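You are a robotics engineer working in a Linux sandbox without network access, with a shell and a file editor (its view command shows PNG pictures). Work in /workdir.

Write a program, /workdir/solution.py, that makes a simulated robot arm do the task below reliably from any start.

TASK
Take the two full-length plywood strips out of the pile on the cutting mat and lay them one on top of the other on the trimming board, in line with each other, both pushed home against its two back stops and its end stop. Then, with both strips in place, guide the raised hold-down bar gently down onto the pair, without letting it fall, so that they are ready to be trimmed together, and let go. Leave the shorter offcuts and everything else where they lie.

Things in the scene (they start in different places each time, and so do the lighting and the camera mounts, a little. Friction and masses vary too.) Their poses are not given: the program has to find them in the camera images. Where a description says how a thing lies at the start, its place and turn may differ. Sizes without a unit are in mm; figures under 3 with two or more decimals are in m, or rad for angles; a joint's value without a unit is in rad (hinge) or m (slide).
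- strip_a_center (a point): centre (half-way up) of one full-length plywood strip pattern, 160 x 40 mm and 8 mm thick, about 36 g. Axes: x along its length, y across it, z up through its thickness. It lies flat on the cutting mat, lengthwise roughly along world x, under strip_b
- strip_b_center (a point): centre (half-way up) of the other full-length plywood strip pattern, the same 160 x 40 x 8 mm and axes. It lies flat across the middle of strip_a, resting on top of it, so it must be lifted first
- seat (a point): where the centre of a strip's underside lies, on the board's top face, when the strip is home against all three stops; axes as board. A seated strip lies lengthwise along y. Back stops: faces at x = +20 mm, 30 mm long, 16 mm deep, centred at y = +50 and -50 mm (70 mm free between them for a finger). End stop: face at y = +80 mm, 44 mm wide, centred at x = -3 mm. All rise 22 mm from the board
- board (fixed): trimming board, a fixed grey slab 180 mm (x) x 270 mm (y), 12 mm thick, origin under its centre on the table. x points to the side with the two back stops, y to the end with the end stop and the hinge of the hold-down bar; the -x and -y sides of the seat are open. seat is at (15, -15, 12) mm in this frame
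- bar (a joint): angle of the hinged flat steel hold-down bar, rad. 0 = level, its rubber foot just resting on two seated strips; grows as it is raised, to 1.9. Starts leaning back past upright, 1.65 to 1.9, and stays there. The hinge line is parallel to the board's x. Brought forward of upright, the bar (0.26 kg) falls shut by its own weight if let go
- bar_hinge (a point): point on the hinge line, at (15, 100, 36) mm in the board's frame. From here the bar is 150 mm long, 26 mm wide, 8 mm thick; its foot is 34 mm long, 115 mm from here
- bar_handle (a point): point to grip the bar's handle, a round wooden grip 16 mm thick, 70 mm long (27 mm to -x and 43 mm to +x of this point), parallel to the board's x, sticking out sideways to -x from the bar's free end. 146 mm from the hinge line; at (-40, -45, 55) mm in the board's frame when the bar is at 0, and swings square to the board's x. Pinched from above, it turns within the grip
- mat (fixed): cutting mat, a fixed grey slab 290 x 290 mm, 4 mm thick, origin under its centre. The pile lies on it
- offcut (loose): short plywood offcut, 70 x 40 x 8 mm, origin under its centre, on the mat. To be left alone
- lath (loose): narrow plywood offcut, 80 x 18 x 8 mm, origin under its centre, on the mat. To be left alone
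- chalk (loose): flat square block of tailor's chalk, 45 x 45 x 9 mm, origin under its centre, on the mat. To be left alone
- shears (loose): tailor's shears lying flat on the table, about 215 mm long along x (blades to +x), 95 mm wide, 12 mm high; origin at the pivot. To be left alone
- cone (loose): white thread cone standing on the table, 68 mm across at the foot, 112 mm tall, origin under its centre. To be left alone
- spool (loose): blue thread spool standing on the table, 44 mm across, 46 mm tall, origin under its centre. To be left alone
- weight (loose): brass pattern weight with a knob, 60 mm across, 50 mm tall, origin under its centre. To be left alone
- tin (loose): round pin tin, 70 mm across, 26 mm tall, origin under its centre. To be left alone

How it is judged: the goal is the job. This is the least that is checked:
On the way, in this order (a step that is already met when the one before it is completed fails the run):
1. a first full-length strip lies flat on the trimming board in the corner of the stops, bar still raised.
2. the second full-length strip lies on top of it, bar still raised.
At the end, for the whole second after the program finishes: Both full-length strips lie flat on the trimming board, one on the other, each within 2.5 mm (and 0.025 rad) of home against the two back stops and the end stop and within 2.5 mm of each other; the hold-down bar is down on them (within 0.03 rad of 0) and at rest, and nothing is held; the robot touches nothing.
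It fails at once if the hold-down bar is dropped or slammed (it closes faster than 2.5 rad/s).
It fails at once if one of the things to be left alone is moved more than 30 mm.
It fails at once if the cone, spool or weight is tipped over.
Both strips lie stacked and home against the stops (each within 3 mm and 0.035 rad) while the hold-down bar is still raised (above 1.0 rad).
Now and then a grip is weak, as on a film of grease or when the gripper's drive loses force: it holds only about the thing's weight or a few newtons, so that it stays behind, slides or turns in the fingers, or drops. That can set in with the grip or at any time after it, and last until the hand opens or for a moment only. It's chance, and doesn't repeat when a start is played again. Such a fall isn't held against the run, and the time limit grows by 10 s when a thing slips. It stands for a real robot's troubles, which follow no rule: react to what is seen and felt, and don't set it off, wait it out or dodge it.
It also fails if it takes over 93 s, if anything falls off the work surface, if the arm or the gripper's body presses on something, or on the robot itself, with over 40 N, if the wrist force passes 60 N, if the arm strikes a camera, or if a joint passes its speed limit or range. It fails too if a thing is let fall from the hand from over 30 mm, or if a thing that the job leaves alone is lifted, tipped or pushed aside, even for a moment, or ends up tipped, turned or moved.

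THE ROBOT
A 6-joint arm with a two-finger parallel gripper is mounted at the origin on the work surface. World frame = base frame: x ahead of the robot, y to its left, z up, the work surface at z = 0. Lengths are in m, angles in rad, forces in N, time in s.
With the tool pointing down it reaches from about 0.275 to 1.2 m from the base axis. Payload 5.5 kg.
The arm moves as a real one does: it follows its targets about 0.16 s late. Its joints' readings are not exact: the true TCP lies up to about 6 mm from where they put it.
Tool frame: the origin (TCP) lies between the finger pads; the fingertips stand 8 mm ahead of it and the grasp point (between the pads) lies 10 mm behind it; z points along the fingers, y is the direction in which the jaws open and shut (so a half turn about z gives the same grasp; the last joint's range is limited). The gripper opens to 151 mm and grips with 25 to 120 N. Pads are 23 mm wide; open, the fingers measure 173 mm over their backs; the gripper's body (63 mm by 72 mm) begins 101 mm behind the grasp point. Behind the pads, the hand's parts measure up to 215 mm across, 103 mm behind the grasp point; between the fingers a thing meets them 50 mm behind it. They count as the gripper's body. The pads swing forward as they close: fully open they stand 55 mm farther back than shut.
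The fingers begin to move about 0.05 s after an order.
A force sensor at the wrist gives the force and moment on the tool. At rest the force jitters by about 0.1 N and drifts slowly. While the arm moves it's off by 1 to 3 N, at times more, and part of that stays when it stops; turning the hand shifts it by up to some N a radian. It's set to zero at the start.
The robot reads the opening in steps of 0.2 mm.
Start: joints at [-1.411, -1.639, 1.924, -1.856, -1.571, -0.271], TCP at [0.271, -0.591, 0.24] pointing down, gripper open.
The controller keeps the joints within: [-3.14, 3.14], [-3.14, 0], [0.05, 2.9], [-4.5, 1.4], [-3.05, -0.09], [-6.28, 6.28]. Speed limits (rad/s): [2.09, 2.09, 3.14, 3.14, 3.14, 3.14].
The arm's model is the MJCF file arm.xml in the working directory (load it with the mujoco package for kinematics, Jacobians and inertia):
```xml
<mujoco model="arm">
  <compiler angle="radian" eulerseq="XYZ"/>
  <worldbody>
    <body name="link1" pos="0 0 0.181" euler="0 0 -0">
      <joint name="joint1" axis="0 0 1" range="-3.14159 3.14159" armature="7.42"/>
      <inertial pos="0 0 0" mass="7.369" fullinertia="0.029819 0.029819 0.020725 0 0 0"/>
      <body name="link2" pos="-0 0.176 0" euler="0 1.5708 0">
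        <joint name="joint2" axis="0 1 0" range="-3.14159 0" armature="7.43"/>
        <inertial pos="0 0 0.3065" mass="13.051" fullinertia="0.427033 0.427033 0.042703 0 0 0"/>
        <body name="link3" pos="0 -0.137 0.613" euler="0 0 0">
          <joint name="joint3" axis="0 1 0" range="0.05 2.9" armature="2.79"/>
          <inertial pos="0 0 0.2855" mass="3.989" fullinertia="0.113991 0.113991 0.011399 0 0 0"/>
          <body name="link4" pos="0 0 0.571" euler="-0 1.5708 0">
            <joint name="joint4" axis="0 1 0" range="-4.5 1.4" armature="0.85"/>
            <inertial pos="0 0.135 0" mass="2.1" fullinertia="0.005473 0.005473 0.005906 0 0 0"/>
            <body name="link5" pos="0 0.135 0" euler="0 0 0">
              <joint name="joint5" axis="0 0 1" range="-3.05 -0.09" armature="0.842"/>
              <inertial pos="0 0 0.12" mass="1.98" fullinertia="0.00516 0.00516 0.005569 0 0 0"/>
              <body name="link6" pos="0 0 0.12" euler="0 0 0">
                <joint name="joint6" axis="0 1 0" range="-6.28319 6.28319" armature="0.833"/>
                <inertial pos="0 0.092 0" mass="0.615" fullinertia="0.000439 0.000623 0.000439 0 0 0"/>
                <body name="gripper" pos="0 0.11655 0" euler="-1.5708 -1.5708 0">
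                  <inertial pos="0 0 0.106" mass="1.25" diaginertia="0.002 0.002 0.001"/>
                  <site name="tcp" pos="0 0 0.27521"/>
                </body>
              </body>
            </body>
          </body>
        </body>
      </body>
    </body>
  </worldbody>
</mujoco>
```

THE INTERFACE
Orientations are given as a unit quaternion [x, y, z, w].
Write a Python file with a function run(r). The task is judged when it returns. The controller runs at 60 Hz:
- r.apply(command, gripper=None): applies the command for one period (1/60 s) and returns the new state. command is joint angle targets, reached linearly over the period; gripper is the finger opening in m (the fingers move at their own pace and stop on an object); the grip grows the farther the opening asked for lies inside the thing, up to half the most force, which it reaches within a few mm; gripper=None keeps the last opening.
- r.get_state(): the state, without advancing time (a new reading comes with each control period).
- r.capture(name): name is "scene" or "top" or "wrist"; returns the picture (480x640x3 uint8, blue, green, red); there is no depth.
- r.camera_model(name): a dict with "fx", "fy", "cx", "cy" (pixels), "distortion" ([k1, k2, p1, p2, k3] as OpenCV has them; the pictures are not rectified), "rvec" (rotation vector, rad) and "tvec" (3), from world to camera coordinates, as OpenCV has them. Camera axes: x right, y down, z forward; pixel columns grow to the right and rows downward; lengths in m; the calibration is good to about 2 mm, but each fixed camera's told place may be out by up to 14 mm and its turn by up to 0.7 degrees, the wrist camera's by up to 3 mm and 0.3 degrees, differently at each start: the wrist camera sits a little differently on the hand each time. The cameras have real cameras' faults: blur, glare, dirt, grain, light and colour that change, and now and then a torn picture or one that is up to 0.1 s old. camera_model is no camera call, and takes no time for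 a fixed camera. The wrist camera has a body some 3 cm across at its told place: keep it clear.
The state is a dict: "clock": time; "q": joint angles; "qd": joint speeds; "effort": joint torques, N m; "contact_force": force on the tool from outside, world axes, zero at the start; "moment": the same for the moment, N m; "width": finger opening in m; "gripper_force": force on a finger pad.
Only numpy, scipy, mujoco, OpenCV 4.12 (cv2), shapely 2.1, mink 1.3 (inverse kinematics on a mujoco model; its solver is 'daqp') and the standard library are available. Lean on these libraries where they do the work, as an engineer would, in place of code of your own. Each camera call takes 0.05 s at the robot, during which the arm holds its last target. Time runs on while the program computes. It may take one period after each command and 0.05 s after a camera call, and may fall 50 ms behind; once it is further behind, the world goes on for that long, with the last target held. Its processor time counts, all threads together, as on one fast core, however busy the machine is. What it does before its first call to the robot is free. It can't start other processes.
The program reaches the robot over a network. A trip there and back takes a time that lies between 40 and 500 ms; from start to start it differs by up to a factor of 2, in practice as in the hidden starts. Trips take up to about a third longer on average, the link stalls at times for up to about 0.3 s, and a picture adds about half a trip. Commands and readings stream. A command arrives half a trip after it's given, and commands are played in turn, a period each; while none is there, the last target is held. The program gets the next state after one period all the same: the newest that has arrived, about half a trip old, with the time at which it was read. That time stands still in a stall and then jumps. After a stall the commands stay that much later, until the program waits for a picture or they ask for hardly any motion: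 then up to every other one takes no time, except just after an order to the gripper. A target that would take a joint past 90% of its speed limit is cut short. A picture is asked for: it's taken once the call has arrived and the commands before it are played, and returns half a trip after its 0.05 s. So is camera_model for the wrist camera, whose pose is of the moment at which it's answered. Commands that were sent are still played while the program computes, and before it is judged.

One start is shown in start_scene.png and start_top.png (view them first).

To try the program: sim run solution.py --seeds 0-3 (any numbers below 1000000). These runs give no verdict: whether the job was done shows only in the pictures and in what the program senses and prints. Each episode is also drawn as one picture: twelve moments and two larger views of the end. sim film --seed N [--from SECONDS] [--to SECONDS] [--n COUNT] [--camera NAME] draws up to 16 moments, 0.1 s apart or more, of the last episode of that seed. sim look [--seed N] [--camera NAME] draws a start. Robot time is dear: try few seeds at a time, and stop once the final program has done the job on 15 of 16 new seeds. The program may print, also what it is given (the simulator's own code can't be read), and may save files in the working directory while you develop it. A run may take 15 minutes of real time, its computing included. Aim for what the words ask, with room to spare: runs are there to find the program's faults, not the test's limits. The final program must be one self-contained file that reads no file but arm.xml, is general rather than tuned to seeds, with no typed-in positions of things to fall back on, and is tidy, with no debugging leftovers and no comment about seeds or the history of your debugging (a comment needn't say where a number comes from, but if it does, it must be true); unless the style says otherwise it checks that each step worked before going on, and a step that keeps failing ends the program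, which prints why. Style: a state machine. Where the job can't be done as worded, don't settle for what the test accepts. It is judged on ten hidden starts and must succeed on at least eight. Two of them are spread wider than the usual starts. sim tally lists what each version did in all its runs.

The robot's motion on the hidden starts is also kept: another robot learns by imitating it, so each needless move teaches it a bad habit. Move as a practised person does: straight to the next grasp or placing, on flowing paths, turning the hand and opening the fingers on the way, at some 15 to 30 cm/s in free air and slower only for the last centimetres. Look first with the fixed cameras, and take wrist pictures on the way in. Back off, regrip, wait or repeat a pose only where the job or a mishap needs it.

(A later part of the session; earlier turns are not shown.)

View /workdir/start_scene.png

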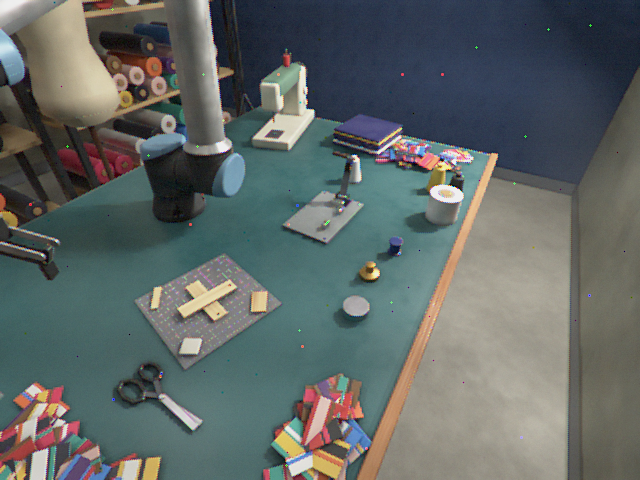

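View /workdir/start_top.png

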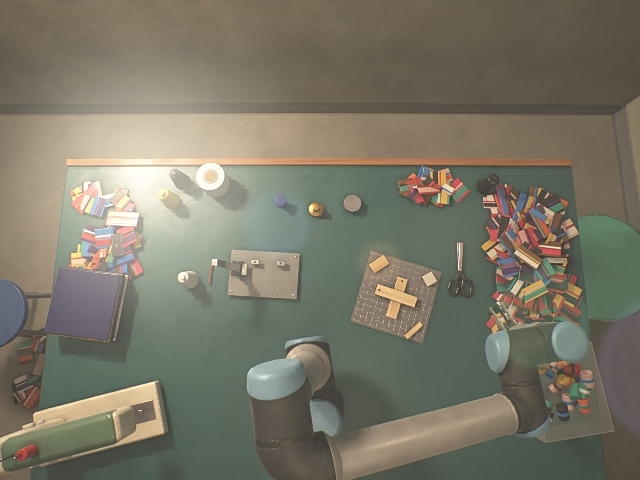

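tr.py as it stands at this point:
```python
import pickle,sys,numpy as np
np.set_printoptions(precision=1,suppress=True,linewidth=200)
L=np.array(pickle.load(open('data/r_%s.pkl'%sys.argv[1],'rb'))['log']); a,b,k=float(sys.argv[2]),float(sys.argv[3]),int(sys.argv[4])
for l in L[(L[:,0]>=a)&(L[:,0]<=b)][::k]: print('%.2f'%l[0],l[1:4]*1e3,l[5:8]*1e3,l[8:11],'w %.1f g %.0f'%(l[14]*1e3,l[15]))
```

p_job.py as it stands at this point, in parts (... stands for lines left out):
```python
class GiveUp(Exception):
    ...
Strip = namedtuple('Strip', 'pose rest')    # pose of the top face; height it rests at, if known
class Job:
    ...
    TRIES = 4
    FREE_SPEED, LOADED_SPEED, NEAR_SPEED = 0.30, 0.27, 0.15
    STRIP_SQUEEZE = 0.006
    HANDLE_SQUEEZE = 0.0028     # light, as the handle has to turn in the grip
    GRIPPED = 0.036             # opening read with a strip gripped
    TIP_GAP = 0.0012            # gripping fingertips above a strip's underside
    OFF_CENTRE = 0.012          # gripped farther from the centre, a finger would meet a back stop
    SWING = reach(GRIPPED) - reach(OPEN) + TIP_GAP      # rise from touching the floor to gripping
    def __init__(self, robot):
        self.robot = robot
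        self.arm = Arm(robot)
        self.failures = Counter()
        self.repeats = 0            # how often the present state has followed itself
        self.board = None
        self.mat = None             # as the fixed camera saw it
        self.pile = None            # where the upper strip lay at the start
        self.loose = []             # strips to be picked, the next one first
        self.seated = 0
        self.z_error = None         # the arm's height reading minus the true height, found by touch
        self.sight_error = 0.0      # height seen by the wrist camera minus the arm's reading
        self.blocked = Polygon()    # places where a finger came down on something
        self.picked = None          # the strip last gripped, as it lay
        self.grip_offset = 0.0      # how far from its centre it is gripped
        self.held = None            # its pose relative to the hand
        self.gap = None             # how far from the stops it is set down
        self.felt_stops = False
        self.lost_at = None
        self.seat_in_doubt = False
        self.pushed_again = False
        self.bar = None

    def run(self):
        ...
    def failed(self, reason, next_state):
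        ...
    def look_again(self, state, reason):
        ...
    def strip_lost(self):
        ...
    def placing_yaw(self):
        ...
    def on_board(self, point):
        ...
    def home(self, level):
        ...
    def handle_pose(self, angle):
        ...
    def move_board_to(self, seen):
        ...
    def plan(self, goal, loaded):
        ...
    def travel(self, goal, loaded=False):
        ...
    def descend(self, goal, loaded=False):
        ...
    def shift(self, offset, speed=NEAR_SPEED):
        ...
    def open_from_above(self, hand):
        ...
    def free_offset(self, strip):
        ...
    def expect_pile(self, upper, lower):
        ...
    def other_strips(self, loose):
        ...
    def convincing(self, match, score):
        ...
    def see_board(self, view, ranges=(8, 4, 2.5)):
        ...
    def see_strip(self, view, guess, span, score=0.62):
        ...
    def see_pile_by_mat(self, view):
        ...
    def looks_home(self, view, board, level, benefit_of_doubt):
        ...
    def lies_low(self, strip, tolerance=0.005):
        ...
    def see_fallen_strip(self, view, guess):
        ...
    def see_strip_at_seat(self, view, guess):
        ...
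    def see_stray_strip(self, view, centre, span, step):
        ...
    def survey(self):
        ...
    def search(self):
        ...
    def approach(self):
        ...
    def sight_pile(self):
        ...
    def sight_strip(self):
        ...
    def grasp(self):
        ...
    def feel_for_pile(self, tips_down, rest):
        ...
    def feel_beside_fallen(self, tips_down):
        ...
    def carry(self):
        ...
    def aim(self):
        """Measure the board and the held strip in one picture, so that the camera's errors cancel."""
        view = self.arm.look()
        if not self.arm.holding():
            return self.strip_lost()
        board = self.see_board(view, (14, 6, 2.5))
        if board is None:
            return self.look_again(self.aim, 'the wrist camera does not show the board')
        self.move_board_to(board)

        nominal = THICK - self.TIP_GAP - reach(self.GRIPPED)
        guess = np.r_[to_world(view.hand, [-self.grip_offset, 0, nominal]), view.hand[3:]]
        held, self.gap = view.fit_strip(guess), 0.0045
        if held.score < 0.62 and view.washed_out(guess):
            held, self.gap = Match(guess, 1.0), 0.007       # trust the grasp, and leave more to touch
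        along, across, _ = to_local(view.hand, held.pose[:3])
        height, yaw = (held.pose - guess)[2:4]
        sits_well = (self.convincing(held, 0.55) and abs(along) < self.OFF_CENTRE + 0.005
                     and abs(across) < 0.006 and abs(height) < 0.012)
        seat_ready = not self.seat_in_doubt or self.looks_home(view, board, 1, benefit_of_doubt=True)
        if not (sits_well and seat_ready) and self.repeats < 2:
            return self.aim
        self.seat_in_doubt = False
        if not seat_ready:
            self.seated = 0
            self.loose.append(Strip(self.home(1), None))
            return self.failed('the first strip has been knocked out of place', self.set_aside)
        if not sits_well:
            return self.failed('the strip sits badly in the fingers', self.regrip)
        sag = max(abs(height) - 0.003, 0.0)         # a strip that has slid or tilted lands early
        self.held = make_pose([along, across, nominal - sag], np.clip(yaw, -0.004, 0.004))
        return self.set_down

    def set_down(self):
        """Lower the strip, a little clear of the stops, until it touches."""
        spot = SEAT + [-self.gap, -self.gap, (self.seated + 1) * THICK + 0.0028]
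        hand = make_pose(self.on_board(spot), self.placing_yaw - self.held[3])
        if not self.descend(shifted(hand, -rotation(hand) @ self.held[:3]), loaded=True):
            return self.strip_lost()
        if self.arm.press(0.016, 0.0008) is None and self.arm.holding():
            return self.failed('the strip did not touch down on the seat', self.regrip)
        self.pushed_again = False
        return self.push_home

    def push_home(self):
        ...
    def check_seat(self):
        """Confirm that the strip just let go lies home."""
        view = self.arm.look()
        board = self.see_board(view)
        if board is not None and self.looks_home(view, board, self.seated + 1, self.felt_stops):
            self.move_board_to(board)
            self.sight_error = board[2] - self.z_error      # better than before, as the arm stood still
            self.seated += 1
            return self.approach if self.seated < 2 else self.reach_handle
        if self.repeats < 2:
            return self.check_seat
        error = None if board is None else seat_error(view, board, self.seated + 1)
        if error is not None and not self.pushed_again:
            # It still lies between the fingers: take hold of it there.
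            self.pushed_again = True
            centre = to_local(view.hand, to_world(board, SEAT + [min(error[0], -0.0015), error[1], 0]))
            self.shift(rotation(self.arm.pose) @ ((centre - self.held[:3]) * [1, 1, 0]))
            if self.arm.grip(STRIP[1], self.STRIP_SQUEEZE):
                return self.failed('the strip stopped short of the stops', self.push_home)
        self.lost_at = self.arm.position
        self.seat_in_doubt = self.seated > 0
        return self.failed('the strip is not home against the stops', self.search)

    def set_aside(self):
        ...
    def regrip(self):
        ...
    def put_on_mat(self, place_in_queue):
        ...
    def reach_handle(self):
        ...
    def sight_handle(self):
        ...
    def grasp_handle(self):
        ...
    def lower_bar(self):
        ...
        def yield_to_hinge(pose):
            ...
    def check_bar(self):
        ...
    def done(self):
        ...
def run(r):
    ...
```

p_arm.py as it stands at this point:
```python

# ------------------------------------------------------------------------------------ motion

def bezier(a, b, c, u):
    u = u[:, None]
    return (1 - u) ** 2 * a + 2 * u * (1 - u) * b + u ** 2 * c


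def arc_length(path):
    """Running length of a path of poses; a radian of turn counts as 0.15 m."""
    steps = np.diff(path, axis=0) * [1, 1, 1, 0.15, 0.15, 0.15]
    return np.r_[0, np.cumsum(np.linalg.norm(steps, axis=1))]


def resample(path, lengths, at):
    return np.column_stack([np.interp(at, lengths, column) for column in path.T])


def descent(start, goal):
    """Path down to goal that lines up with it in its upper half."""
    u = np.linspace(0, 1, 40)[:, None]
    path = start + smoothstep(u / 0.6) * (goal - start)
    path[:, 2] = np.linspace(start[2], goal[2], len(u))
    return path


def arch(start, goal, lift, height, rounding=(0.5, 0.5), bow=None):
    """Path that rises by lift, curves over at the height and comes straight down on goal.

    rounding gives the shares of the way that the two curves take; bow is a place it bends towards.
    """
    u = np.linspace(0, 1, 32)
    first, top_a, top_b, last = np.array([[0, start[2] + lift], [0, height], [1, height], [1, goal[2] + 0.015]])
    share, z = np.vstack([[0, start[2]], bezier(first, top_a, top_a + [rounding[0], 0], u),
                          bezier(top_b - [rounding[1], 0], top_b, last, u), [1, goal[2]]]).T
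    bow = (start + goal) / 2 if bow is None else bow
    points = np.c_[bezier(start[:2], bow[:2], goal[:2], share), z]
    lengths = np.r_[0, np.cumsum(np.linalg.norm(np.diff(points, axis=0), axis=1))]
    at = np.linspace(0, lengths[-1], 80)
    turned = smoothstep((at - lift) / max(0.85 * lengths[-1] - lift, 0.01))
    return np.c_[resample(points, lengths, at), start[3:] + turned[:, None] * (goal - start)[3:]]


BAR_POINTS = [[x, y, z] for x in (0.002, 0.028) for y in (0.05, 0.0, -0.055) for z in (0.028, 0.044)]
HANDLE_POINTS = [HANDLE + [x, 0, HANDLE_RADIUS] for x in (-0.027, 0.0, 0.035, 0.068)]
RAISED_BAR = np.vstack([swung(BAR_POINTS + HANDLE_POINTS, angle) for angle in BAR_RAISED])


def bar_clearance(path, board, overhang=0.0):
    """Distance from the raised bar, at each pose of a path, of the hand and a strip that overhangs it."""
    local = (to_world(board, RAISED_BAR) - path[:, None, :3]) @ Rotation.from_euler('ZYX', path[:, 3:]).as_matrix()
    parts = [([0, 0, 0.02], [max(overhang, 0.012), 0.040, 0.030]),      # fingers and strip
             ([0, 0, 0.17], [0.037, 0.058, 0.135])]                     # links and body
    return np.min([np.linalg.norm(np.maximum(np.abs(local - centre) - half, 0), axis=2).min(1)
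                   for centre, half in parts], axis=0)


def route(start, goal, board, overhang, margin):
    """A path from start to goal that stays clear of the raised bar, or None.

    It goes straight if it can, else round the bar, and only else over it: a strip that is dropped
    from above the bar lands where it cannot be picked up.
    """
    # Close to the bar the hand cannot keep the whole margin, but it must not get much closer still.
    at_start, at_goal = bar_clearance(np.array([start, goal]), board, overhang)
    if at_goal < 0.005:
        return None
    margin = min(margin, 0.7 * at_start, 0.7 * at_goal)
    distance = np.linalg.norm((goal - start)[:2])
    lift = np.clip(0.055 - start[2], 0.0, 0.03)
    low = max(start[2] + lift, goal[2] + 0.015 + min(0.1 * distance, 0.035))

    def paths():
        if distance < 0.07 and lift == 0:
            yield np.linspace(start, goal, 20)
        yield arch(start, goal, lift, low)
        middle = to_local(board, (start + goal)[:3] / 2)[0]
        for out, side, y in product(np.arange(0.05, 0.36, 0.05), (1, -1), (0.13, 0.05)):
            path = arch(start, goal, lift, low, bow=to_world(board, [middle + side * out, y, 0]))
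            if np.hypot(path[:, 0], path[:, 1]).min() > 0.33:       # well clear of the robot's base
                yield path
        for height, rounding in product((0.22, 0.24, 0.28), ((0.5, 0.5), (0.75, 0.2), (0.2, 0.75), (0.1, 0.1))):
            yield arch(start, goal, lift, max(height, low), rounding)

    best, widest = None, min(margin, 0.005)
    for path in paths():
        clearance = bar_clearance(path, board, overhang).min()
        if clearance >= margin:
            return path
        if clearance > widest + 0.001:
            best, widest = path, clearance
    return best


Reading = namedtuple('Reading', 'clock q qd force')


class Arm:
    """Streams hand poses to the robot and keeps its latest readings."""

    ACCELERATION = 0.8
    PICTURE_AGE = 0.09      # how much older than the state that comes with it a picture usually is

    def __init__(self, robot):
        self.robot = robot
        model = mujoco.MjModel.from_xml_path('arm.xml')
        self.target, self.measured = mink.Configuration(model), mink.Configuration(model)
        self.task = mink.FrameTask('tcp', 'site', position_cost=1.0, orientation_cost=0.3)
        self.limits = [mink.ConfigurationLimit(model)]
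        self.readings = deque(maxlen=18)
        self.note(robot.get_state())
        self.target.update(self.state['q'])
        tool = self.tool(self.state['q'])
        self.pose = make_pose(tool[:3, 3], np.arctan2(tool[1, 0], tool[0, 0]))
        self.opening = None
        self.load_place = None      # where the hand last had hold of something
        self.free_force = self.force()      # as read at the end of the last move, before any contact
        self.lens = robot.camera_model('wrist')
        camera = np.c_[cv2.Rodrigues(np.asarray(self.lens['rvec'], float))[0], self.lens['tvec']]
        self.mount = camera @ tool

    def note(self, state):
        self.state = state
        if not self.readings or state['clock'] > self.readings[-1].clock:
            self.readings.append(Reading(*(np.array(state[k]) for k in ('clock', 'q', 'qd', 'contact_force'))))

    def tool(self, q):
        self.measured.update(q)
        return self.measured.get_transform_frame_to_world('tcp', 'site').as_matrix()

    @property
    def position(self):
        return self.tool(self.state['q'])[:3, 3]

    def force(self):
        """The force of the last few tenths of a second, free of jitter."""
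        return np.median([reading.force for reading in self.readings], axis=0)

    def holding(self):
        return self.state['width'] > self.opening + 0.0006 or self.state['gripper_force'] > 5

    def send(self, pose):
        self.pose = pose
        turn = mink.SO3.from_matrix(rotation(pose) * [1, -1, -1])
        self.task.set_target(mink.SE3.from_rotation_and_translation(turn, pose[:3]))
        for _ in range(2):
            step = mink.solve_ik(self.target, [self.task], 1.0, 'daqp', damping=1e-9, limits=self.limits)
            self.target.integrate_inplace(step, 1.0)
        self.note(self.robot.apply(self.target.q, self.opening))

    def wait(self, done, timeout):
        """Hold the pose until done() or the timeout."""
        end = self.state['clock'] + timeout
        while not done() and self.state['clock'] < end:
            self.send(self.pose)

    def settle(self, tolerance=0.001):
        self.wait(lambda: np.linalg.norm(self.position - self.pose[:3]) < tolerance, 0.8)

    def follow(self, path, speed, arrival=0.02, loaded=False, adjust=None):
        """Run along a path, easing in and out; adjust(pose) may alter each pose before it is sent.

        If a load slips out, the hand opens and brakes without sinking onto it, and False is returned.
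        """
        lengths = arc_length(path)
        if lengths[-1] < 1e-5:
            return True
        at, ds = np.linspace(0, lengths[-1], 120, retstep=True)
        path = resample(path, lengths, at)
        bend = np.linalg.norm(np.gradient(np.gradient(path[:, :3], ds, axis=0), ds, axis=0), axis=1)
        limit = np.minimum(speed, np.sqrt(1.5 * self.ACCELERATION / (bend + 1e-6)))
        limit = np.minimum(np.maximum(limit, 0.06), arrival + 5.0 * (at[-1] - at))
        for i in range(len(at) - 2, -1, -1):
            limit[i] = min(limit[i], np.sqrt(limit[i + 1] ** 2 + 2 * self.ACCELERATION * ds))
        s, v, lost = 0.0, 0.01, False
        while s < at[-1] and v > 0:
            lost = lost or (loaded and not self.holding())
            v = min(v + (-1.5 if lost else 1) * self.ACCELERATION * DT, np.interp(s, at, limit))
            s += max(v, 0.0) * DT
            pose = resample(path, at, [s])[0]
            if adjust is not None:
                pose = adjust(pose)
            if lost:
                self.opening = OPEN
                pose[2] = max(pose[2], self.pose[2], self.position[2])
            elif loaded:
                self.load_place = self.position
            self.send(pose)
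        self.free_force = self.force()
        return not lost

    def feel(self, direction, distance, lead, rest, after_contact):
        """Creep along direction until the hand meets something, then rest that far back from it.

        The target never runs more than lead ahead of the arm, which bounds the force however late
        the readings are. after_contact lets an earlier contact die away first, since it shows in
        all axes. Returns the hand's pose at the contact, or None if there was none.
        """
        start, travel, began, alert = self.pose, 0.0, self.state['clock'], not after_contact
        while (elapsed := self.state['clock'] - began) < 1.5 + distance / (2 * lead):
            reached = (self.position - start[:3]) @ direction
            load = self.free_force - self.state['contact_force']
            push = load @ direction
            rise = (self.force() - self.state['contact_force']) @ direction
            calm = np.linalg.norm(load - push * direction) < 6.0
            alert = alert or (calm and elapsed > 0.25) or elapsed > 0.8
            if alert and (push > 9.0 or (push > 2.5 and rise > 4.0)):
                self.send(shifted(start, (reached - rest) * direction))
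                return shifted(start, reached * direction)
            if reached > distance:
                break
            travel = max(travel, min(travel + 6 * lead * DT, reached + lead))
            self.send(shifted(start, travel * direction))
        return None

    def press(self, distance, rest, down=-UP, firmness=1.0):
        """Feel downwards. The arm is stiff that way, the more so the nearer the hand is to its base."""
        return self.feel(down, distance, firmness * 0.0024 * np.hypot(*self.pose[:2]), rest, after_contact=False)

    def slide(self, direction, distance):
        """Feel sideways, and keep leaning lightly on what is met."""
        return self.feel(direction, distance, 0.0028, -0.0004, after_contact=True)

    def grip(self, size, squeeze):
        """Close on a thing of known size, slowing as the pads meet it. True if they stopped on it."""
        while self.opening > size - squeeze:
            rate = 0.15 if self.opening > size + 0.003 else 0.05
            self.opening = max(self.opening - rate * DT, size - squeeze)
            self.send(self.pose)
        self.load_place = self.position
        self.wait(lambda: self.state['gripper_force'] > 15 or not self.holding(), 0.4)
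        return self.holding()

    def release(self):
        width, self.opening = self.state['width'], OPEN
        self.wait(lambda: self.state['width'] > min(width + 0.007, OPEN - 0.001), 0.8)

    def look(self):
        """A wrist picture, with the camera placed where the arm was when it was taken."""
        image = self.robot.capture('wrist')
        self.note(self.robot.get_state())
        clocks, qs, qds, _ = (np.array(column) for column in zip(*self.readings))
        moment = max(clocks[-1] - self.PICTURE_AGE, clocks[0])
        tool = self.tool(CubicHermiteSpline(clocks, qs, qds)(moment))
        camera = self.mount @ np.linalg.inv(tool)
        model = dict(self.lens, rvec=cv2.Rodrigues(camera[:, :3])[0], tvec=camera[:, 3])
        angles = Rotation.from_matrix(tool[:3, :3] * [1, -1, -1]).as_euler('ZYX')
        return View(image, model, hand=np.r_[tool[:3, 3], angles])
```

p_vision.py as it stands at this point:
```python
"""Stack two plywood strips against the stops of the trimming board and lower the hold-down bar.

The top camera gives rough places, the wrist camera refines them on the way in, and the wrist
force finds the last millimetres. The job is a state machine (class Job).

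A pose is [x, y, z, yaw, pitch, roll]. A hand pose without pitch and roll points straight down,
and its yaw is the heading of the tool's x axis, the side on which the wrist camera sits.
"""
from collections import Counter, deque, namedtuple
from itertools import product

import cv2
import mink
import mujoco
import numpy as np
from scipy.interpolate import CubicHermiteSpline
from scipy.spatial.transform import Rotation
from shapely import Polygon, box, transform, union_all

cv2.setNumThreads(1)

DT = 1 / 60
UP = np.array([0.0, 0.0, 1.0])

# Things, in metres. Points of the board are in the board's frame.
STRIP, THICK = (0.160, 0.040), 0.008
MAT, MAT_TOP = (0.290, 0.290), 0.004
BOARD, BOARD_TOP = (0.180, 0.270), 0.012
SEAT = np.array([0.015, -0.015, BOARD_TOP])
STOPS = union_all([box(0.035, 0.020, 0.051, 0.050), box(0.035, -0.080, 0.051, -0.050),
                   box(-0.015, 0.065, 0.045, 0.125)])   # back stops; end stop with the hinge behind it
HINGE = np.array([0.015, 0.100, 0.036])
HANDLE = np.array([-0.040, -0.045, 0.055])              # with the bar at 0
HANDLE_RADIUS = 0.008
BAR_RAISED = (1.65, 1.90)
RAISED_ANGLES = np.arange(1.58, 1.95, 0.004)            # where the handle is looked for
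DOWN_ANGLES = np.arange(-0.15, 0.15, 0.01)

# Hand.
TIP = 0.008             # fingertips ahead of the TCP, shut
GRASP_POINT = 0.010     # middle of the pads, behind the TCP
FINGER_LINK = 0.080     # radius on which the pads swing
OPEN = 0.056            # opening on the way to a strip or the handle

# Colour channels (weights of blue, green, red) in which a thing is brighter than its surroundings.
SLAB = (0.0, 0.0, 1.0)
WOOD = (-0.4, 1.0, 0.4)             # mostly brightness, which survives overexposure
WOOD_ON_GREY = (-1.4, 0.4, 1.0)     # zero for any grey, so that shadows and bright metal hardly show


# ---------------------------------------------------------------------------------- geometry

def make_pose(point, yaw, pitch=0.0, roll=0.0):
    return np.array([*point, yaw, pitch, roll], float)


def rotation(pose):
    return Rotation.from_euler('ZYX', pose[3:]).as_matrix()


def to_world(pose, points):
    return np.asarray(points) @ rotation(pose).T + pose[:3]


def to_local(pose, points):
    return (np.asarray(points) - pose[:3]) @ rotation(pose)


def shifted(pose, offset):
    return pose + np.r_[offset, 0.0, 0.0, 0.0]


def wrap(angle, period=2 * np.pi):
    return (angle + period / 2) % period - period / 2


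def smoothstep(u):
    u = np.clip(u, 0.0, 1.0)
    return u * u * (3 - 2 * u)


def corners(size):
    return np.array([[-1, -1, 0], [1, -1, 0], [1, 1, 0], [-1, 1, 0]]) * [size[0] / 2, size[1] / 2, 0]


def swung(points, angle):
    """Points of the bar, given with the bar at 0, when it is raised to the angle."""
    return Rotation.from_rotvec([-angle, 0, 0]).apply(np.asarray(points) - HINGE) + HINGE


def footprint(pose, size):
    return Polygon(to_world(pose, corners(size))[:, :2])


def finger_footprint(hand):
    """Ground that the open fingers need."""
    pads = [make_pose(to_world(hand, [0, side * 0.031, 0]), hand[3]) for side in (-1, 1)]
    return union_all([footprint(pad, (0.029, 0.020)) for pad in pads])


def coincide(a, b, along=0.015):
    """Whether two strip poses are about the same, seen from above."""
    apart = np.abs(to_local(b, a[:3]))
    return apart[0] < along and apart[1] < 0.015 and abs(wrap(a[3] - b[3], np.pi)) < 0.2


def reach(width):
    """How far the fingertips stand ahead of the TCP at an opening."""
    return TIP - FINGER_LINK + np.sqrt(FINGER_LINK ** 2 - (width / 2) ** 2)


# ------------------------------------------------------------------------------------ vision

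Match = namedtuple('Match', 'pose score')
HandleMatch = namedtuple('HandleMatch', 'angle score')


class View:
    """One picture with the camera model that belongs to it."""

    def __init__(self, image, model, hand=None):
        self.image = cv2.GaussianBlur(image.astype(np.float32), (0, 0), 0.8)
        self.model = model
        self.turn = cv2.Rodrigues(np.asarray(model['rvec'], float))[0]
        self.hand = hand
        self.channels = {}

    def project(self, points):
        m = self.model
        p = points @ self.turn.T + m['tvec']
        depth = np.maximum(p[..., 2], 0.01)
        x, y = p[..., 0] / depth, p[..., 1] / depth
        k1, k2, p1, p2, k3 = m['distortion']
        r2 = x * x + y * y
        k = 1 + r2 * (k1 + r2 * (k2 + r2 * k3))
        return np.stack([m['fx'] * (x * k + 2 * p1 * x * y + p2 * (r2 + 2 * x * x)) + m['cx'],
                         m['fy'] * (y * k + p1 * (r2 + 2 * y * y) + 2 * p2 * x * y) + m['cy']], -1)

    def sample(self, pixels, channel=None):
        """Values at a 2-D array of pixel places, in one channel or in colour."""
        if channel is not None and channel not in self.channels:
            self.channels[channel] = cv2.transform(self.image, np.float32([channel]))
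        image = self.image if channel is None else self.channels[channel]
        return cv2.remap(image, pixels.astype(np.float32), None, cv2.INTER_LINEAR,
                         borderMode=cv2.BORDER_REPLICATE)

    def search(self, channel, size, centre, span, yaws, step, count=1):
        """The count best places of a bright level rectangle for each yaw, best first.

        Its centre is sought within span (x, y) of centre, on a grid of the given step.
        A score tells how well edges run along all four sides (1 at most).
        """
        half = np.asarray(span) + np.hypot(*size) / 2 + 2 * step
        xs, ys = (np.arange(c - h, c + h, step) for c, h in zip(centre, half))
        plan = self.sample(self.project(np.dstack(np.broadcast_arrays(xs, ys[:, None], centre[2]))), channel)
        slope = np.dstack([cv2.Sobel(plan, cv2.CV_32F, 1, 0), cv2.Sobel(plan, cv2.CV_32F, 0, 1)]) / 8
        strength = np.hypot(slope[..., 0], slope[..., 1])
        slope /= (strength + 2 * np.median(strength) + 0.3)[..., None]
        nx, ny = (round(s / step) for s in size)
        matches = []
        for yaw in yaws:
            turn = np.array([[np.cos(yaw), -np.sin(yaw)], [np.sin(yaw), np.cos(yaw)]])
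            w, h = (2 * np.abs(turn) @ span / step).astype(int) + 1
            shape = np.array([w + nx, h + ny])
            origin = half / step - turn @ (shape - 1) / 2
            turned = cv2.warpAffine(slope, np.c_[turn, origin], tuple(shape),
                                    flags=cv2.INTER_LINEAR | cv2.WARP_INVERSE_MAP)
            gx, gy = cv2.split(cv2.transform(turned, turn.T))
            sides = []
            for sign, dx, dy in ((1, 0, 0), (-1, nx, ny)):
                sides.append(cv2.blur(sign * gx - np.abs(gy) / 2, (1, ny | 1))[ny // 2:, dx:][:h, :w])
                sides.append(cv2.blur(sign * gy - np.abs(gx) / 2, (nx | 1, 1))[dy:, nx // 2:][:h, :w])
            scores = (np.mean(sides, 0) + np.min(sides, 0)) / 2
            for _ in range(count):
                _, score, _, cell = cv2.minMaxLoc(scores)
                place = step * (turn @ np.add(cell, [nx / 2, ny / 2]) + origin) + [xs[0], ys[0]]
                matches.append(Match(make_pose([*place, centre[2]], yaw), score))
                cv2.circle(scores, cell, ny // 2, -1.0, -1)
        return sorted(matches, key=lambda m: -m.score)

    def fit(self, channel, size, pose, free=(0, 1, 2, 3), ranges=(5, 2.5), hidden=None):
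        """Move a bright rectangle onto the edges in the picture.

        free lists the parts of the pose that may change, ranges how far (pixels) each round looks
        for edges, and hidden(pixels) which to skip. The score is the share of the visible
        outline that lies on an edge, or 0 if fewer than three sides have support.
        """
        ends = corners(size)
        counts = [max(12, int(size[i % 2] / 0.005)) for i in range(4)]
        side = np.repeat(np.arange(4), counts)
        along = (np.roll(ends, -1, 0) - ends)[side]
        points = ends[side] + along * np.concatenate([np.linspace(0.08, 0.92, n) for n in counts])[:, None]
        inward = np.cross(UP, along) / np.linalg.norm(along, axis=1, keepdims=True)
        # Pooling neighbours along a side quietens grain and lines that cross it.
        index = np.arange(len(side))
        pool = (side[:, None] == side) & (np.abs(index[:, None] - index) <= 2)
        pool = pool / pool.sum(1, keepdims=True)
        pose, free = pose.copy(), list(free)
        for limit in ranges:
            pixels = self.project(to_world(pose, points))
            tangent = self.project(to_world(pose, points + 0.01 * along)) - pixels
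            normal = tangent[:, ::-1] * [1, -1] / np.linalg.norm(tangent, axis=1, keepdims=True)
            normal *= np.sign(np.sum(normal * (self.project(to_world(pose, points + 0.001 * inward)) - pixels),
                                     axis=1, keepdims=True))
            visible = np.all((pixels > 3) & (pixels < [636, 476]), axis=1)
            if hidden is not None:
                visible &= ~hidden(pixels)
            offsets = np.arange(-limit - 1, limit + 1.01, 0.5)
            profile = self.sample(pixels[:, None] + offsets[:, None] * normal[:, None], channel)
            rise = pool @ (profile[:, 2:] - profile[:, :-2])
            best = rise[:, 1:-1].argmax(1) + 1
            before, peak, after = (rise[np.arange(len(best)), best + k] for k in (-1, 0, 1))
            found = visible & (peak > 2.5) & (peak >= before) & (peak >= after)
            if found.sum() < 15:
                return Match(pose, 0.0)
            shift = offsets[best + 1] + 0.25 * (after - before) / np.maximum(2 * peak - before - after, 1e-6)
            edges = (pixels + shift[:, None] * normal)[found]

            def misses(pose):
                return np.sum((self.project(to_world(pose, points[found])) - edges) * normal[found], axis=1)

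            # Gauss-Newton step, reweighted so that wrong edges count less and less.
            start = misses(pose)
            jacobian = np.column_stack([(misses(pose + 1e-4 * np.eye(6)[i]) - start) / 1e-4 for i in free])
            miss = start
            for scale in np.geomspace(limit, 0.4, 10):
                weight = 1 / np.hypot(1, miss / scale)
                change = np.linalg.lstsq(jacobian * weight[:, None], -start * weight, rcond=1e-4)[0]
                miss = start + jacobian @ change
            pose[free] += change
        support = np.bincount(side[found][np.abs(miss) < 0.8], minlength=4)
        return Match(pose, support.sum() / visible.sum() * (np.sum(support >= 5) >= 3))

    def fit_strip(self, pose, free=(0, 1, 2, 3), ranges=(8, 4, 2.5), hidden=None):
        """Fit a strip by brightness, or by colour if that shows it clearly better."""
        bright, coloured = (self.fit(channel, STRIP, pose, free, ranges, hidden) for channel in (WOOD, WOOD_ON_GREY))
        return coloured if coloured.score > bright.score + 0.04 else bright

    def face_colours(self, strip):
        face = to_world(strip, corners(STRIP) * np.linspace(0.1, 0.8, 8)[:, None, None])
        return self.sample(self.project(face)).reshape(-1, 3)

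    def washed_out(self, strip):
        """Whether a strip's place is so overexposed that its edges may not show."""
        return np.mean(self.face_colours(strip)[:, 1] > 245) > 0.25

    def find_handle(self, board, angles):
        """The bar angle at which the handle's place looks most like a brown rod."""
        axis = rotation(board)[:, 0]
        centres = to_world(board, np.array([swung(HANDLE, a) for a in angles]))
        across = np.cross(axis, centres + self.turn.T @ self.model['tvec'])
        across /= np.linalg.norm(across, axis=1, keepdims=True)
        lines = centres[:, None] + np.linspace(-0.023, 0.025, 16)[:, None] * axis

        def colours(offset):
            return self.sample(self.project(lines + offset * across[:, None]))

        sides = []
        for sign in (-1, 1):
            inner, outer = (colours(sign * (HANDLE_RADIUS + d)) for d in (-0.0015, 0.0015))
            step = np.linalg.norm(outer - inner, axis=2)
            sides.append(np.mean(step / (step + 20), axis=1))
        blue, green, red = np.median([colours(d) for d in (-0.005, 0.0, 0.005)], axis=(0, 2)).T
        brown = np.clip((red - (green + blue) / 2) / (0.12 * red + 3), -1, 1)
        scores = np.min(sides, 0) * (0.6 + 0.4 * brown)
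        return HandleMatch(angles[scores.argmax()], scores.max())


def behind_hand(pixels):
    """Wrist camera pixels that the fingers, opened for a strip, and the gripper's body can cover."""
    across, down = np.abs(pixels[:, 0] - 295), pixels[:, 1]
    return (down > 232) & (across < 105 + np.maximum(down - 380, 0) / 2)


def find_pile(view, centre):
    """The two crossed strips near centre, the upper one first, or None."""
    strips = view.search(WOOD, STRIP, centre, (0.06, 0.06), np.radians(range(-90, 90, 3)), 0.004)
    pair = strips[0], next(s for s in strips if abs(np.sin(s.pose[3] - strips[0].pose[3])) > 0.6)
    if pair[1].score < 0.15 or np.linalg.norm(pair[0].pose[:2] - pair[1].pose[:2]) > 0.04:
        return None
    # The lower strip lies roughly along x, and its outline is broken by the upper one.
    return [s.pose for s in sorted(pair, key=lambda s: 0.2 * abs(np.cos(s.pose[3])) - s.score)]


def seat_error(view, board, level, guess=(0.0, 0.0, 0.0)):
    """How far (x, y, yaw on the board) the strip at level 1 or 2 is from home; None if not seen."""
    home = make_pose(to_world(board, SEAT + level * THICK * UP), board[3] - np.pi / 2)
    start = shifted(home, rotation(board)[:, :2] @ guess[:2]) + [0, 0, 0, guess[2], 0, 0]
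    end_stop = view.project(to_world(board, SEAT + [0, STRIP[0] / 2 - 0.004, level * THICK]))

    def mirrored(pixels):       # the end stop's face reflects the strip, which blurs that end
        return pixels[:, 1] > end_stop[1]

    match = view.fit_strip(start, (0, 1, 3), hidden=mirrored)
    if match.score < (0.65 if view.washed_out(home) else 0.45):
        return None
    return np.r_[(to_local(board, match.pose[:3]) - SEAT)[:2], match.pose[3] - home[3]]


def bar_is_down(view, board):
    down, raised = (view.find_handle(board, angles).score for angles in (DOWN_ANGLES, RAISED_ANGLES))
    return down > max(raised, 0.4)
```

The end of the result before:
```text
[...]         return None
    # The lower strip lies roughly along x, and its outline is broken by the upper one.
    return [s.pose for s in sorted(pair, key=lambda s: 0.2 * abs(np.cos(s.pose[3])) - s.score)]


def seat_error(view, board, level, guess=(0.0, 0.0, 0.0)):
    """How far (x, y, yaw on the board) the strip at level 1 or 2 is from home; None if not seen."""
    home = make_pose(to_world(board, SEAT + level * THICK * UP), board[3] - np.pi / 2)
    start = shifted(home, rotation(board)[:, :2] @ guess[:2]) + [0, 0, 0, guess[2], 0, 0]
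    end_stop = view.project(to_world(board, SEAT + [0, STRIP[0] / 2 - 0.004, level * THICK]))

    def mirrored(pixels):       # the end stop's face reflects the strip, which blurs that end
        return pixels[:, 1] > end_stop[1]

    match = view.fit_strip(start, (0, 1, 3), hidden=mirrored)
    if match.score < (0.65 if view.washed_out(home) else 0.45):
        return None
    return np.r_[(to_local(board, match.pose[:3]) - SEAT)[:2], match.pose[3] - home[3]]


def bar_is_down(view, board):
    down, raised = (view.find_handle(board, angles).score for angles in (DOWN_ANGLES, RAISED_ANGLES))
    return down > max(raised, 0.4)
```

```bash
cd /workdir && python tr.py 430_106 17.5 20.2 3; tail -30 a.log; tail -3 dev_a.py dev_b.py dev_c.py dev_d.py
```

```text
17.51 [508.6 220.6  27.6] [508.4 220.4  35.6] [ 0.2  0.8 -0.4] w 36.1 g 62
17.55 [508.6 220.6  26.6] [508.4 220.5  33.3] [-0.1  1.6 -1. ] w 36.1 g 62
17.61 [508.6 220.6  26.5] [508.4 220.5  30.7] [-0.1  1.5 -0.3] w 36.1 g 62
17.66 [508.6 220.6  26.5] [508.4 220.6  29.1] [-0.   1.3 -0.5] w 36.1 g 62
17.71 [508.6 220.6  26.5] [508.4 220.5  27.9] [ 0.2  1.3 -0.6] w 36.1 g 62
17.76 [508.6 220.6  26.2] [508.4 220.6  27.2] [-0.   1.3 -0.6] w 36.1 g 62
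17.81 [508.6 220.6  25.8] [508.4 220.6  26.8] [-0.2  1.5 -0.3] w 36.1 g 62
17.86 [508.6 220.6  25.4] [508.5 220.6  26.6] [0.1 1.5 0.2] w 36.1 g 62
17.91 [508.6 220.6  25.1] [508.5 220.6  26.3] [0.1 1.4 0.1] w 36.1 g 62
17.95 [508.6 220.6  24.8] [508.5 220.6  26.1] [-0.1  1.5  0.2] w 36.1 g 62
18.01 [508.6 220.6  24.5] [508.6 220.6  25.7] [-0.   1.4 -0.4] w 36.1 g 62
18.06 [508.6 220.6  24.1] [508.5 220.6  25.3] [-0.3  1.3 -0.1] w 36.1 g 62
18.11 [508.6 220.6  23.8] [508.5 220.6  25. ] [-0.1  1.1 -0. ] w 36.1 g 62
18.16 [508.6 220.6  23.5] [508.5 220.6  24.7] [-0.3  1.   0.2] w 36.1 g 62
18.21 [508.6 220.6  23.2] [508.6 220.6  24.4] [-2.3  0.3  7.8] w 36.1 g 63
18.26 [509.1 220.6  25.2] [508.7 220.6  24.3] [-6.   0.1 16.2] w 36.1 g 63
18.31 [510.  220.5  25.2] [508.9 220.6  24.3] [-5.4  0.3 14.6] w 36.1 g 63
18.36 [510.8 220.5  25.2] [508.9 220.6  24.5] [-0.4  1.1  0.2] w 36.1 g 62
18.41 [511.7 220.4  25.2] [509.1 220.5  24.7] [-0.1  1.2 -0.2] w 36.1 g 62
18.46 [512.2 220.4  25.2] [509.7 220.5  24.9] [-0.2  1.3 -0.1] w 36.1 g 62
18.51 [512.9 220.4  25.2] [510.3 220.5  25. ] [ 0.4  0.9 -0.1] w 36.1 g 62
18.56 [513.5 220.3  25.2] [511.  220.5  25.1] [0.3 1.3 0.1] w 36.1 g 62
18.61 [514.2 220.3  25.2] [511.7 220.4  25.1] [ 0.   1.  -0.1] w 36.1 g 62
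18.66 [514.8 220.3  25.2] [512.3 220.4  25.2] [ 0.2  0.9 -0.3] w 36.1 g 62
18.71 [515.5 220.2  25.2] [513.  220.4  25.1] [-0.1  1.1 -0.2] w 36.1 g 62
18.76 [516.2 220.2  25.2] [513.5 220.4  25.1] [-4.   1.6 -0. ] w 36.1 g 62
18.81 [513.9 220.3  25.2] [513.7 220.3  24.8] [-7.9  2.   2. ] w 36.1 g 62
18.85 [513.9 220.3  25.2] [513.8 220.3  24.7] [-10.1   2.1   3.5] w 36.1 g 62
18.91 [513.9 220.3  25.2] [513.6 220.3  24.6] [ 0.   0.8 -0.7] w 41.3 g 0
19.29 [513.  220.   25.2] [513.9 220.3  25.2] [-0.1  1.4  0. ] w 56.0 g 0
19.35 [511.7 219.6  25.2] [513.9 220.3  25.2] [ 0.   1.1 -0.3] w 56.0 g 0
19.40 [511.3 219.5  25.2] [513.8 220.2  25.2] [ 0.4  1.1 -0.1] w 56.0 g 0
19.45 [511.3 219.5  25.2] [513.2 220.   25.2] [0.4 1.2 0.1] w 56.0 g 0
19.50 [511.3 219.5  25.2] [512.5 219.8  25.2] [-0.   1.1 -0.3] w 53.5 g 0
19.55 [511.3 219.5  25.2] [511.9 219.7  25.2] [-0.1  1.  -0.1] w 46.3 g 0
19.60 [511.3 219.5  25.2] [511.7 219.6  25.2] [0.1 1.4 0.1] w 40.1 g 0
19.64 [511.3 219.5  25.2] [511.7 219.6  25.4] [-3.6  1.1  9.9] w 38.6 g 23
19.70 [512.1 219.5  25.2] [511.9 219.6  25.7] [-7.8  0.4 23.3] w 36.5 g 55
19.75 [513.  219.4  25.2] [511.9 219.6  25.8] [-5.4  1.  15.1] w 36.1 g 60
19.79 [513.8 219.4  25.2] [512.  219.6  25.9] [-8.4  0.7 18.8] w 36.1 g 60
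19.85 [514.6 219.3  25.2] [512.5 219.6  25.8] [-6.4  1.3 16.5] w 36.1 g 60
19.90 [515.5 219.3  25.2] [513.1 219.6  25.8] [-6.7  1.4 16.4] w 36.1 g 60
19.95 [516.3 219.2  25.2] [513.7 219.6  25.8] [-15.3   1.2  27.7] w 36.1 g 61
20.00 [516.6 219.2  25.2] [513.9 219.6  25.8] [-26.4   0.5  41.5] w 36.1 g 63
20.05 [516.9 219.2  25.2] [514.2 219.5  25.7] [-36.5  -0.2  53.8] w 36.1 g 64
seed 57: stopped at 20.07 s: the force at the wrist passed 60 N (20.07 s, 0.12 s of it while the program computed)
  peaks (forces smoothed over 0.04 s; joint_speed as a share of its limit): {'wrist_N': 62.11, 'joint_speed': 0.33}
  printed:
      0.0 survey  
      0.0 approach F4 
      2.8 sight_pile  S1.00[ 0.7  1.  -1.5 -0.2  0. ] | g0.95[ 0.6 -0.1  1.4 -0.3  0. ] | S0.76[ 0.2 -0.6 -0.5  0.   0. ] | g0.76[ 0.2 -1.9  2.4 -0.1  0. ]
      2.9 grasp F18 feel 6.0 mm 1.5s
      5.8 carry F18 
      7.8 aim  B1.00[-1.  -1.1  0.8 -0.1  0. ] | S0.62[ 1.   0.5 -0.3 -0.1  0. ] | g0.64[ 0.6 -0.1  1.5 -0.2  0. ]
      8.0 set_down F11 feel 2.3 mm 0.7s
      9.5 push_home F18 feel 4.9 mm 0.6s | feel 5.5 mm 0.6s
     10.8 check_seat  B0.94[-0.4  0.1  0.3  0.   0. ] | S0.80[ 0.3  0.1  0.  -0.   0. ] | g0.88[ 0.4 -0.3  0.  -0.4  0. ]
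     10.9 approach F4 
     13.1 sight_strip  S1.00[ 0.8 -0.1 -0.4  0.1  0. ] | g1.00[-0.  -0.6  2.1  0.1  0. ]
     13.2 grasp F22 
     14.4 carry F26 
     16.7 aim  B1.00[ 0.2 -0.3  0.8  0.1  0. ] | S0.61[ 1.   0.9 -1.4 -0.3  0. ] | g0.62[ 0.6  0.2  0.2 -0.3  0. ]
     16.8 set_down F11 feel 2.1 mm 0.7s
     18.2 push_home F15 feel 4.9 mm 0.5s
     18.9 check_seat  B0.94[-0.2  0.3  0.2 -0.1  0. ] | S0.83[-0.1 -5.7  0.  -0.1  0. ] | g0.00[ 0.3 -0.   0.   0.1  0. ]
     19.0 check_seat  B1.00[-0.2  0.4  0.3 -0.1  0. ] | S0.91[-0.2 -5.8  0.  -0.1  0. ] | g0.00[ 0.3 -0.   0.   0.   0. ]
    19.6 s: the strip stopped short of the stops
     19.2 check_seat F11 B0.93[-0.1  0.4  0.4 -0.1  0. ] | S0.91[-0.2 -5.8  0.  -0.   0. ] | g0.00[ 0.3 -0.   0.   0.1  0. ] | S0.91[-0.2 -5.8  0.  -0.   0. ] | g0.00[ 0.3 -0.   0.   0.1  0. ]
     19.6 push_home F53 
    tag 430_106 zerr -3.5 held [-1.   0.9  0.9 -0.2  0.   0. ]
seed 57 drawn, picture: /workdir/pics/film_35_57.png
1 run
tail: option used in invalid context -- 3
```

```bash
cd /workdir && python - <<'E'
s=open('p_job.py').read()
s=s.replace("""            if self.arm.grip(STRIP[1], self.STRIP_SQUEEZE):
                return self.failed('the strip stopped short of the stops', self.push_home)
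""","""            if self.arm.grip(STRIP[1], self.STRIP_SQUEEZE):
                self.shift(0.004 * UP)      # the closing pads press it down, so it would not slide
                return self.failed('the strip stopped short of the stops', self.set_down)
""")
s=s.replace("""        self.pushed_again = False
        return self.push_home
""","""        return self.push_home
""")
s=s.replace("""np.clip(yaw, -0.004, 0.004))
        return self.set_down
""","""np.clip(yaw, -0.004, 0.004))
        self.pushed_again = False
        return self.set_down
""")
open('p_job.py','w').write(s)
s=open('p_arm.py').read()
s=s.replace("if alert and (push > 9.0 or (push > 2.5 and rise > 4.0)):","if push > 20.0 or (alert and (push > 9.0 or (push > 2.5 and rise > 4.0))):")
open('p_arm.py','w').write(s)
s=open('p_vision.py').read()
s=s.replace("return down > max(raised, 0.4)","return down > max(raised, 0.35)")
open('p_vision.py','w').write(s)
E
for f in a b c d; do tail -n 12 dev_$f.py | tail -n 9; echo ----; done; tail -n 25 b.log
```

```text
    j.arm.robot=P()
FAULTS=[(lambda j,s,p: s=='lower_bar' and p[2]<.135,14)]
_f2=Arm.slide; _n=[0]
def f2(s,d,dist):
    if abs(d[1])>.9:
        _n[0]+=1
        if _n[0]==2: return None
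    return _f2(s,d,dist)
Arm.slide=f2
----
    j.arm.robot=P()
FAULTS=[]
_aim=Job.aim; _n=[0]
def aim(j):
    _n[0]+=1; nx=_aim(j)
    return j.failed('forced',j.regrip) if _n[0]==1 else nx
Job.aim=aim
_ss=Job.see_strip
Job.see_strip=lambda j,*a,**k: None if j.pile is None else _ss(j,*a,**k)
----
            if st['n']>0: st['n']-=1; g=g+(.010 if g>.03 else .008)
            return r.apply(q,g)
    j.arm.robot=P()
FAULTS=[(lambda j,s,p: s=='carry' and j.seated==1 and p[2]>.03,14)]
_lh=Job.looks_home; _n=[0]
def lh(j,*a,**k):
    if _L['state']=='aim' and _n[0]<3: _n[0]+=1; return False
    return _lh(j,*a,**k)
Job.looks_home=lh
----
            if st['n']>0: st['n']-=1; g=g+(.010 if g>.03 else .008)
            return r.apply(q,g)
    j.arm.robot=P()
FAULTS=[(lambda j,s,p: s=='set_down' and j.seated==0 and p[2]<.05,14)]
_h=Arm.holding; _n=[0]
def h(s):
    if _L['state']=='lower_bar' and _n[0]<3: _n[0]+=1; return _n[0]<3
    return _h(s)
Arm.holding=h
----
     24.8 sight_strip F1 g0.66[ 0.5 -1.   2.1  0.   0. ] | S1.00[ 0.4  0.2  0.1 -0.2  0. ] | g0.80[ 0.3 -4.9 13.5  0.4 -5.5] | S1.00[ 0.   0.5 -1.7  0.   0.9]
     25.2 grasp F10 feel 6.4 mm 2.2s
    28.7 s: the strip had to be taken far from its centre
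     28.7 carry  
     28.7 regrip F14 feel 6.6 mm 1.8s
     32.1 approach F3 
     33.0 sight_strip F1 g0.70[ 1.  -1.3  1.   0.9  0. ] | S1.00[ 1.   0.2 -2.8  0.7  0. ] | g0.81[ 0.1 -3.5  9.2  0.1 -4.1] | S1.00[ 0.   0.1 -0.3  0.   0.2]
     33.4 grasp F11 feel 6.7 mm 2.3s
    37.0 s: the strip had to be taken far from its centre
     37.0 carry  
     37.0 regrip F14 feel 6.6 mm 1.8s
     40.5 approach F3 
     41.4 sight_strip F1 g0.74[ 1.  -1.2  0.2  0.9  0. ] | S1.00[ 0.9  0.3 -3.   0.8  0. ] | g0.88[ 0.1 -3.2  9.1  0.2 -2.9] | S1.00[ 0.   0.2 -0.7  0.   0.3]
     41.7 grasp F12 feel 6.5 mm 2.2s
    45.3 s: the strip had to be taken far from its centre
     45.3 carry  
     45.3 regrip F13 feel 6.6 mm 1.8s
     48.7 approach F3 
     49.6 sight_strip F1 g0.70[ 1.  -0.9 -1.4  0.6  0. ] | S0.97[ 0.9  0.1 -2.9  0.7  0. ] | g0.80[-0.1 -3.6 10.6 -0.1 -4.2] | S0.97[ 0.   0.1 -0.4  0.   0.2]
     50.0 grasp F11 feel 6.6 mm 2.2s
     53.6 carry  
    GIVE UP the strip had to be taken far from its centre (4 times)
    tag 401_248 zerr -3.5 held [ 0.3  1.3  0.9 -0.2  0.   0. ]
seed 87 drawn, picture: /workdir/pics/film_32_87.png
1 run
```

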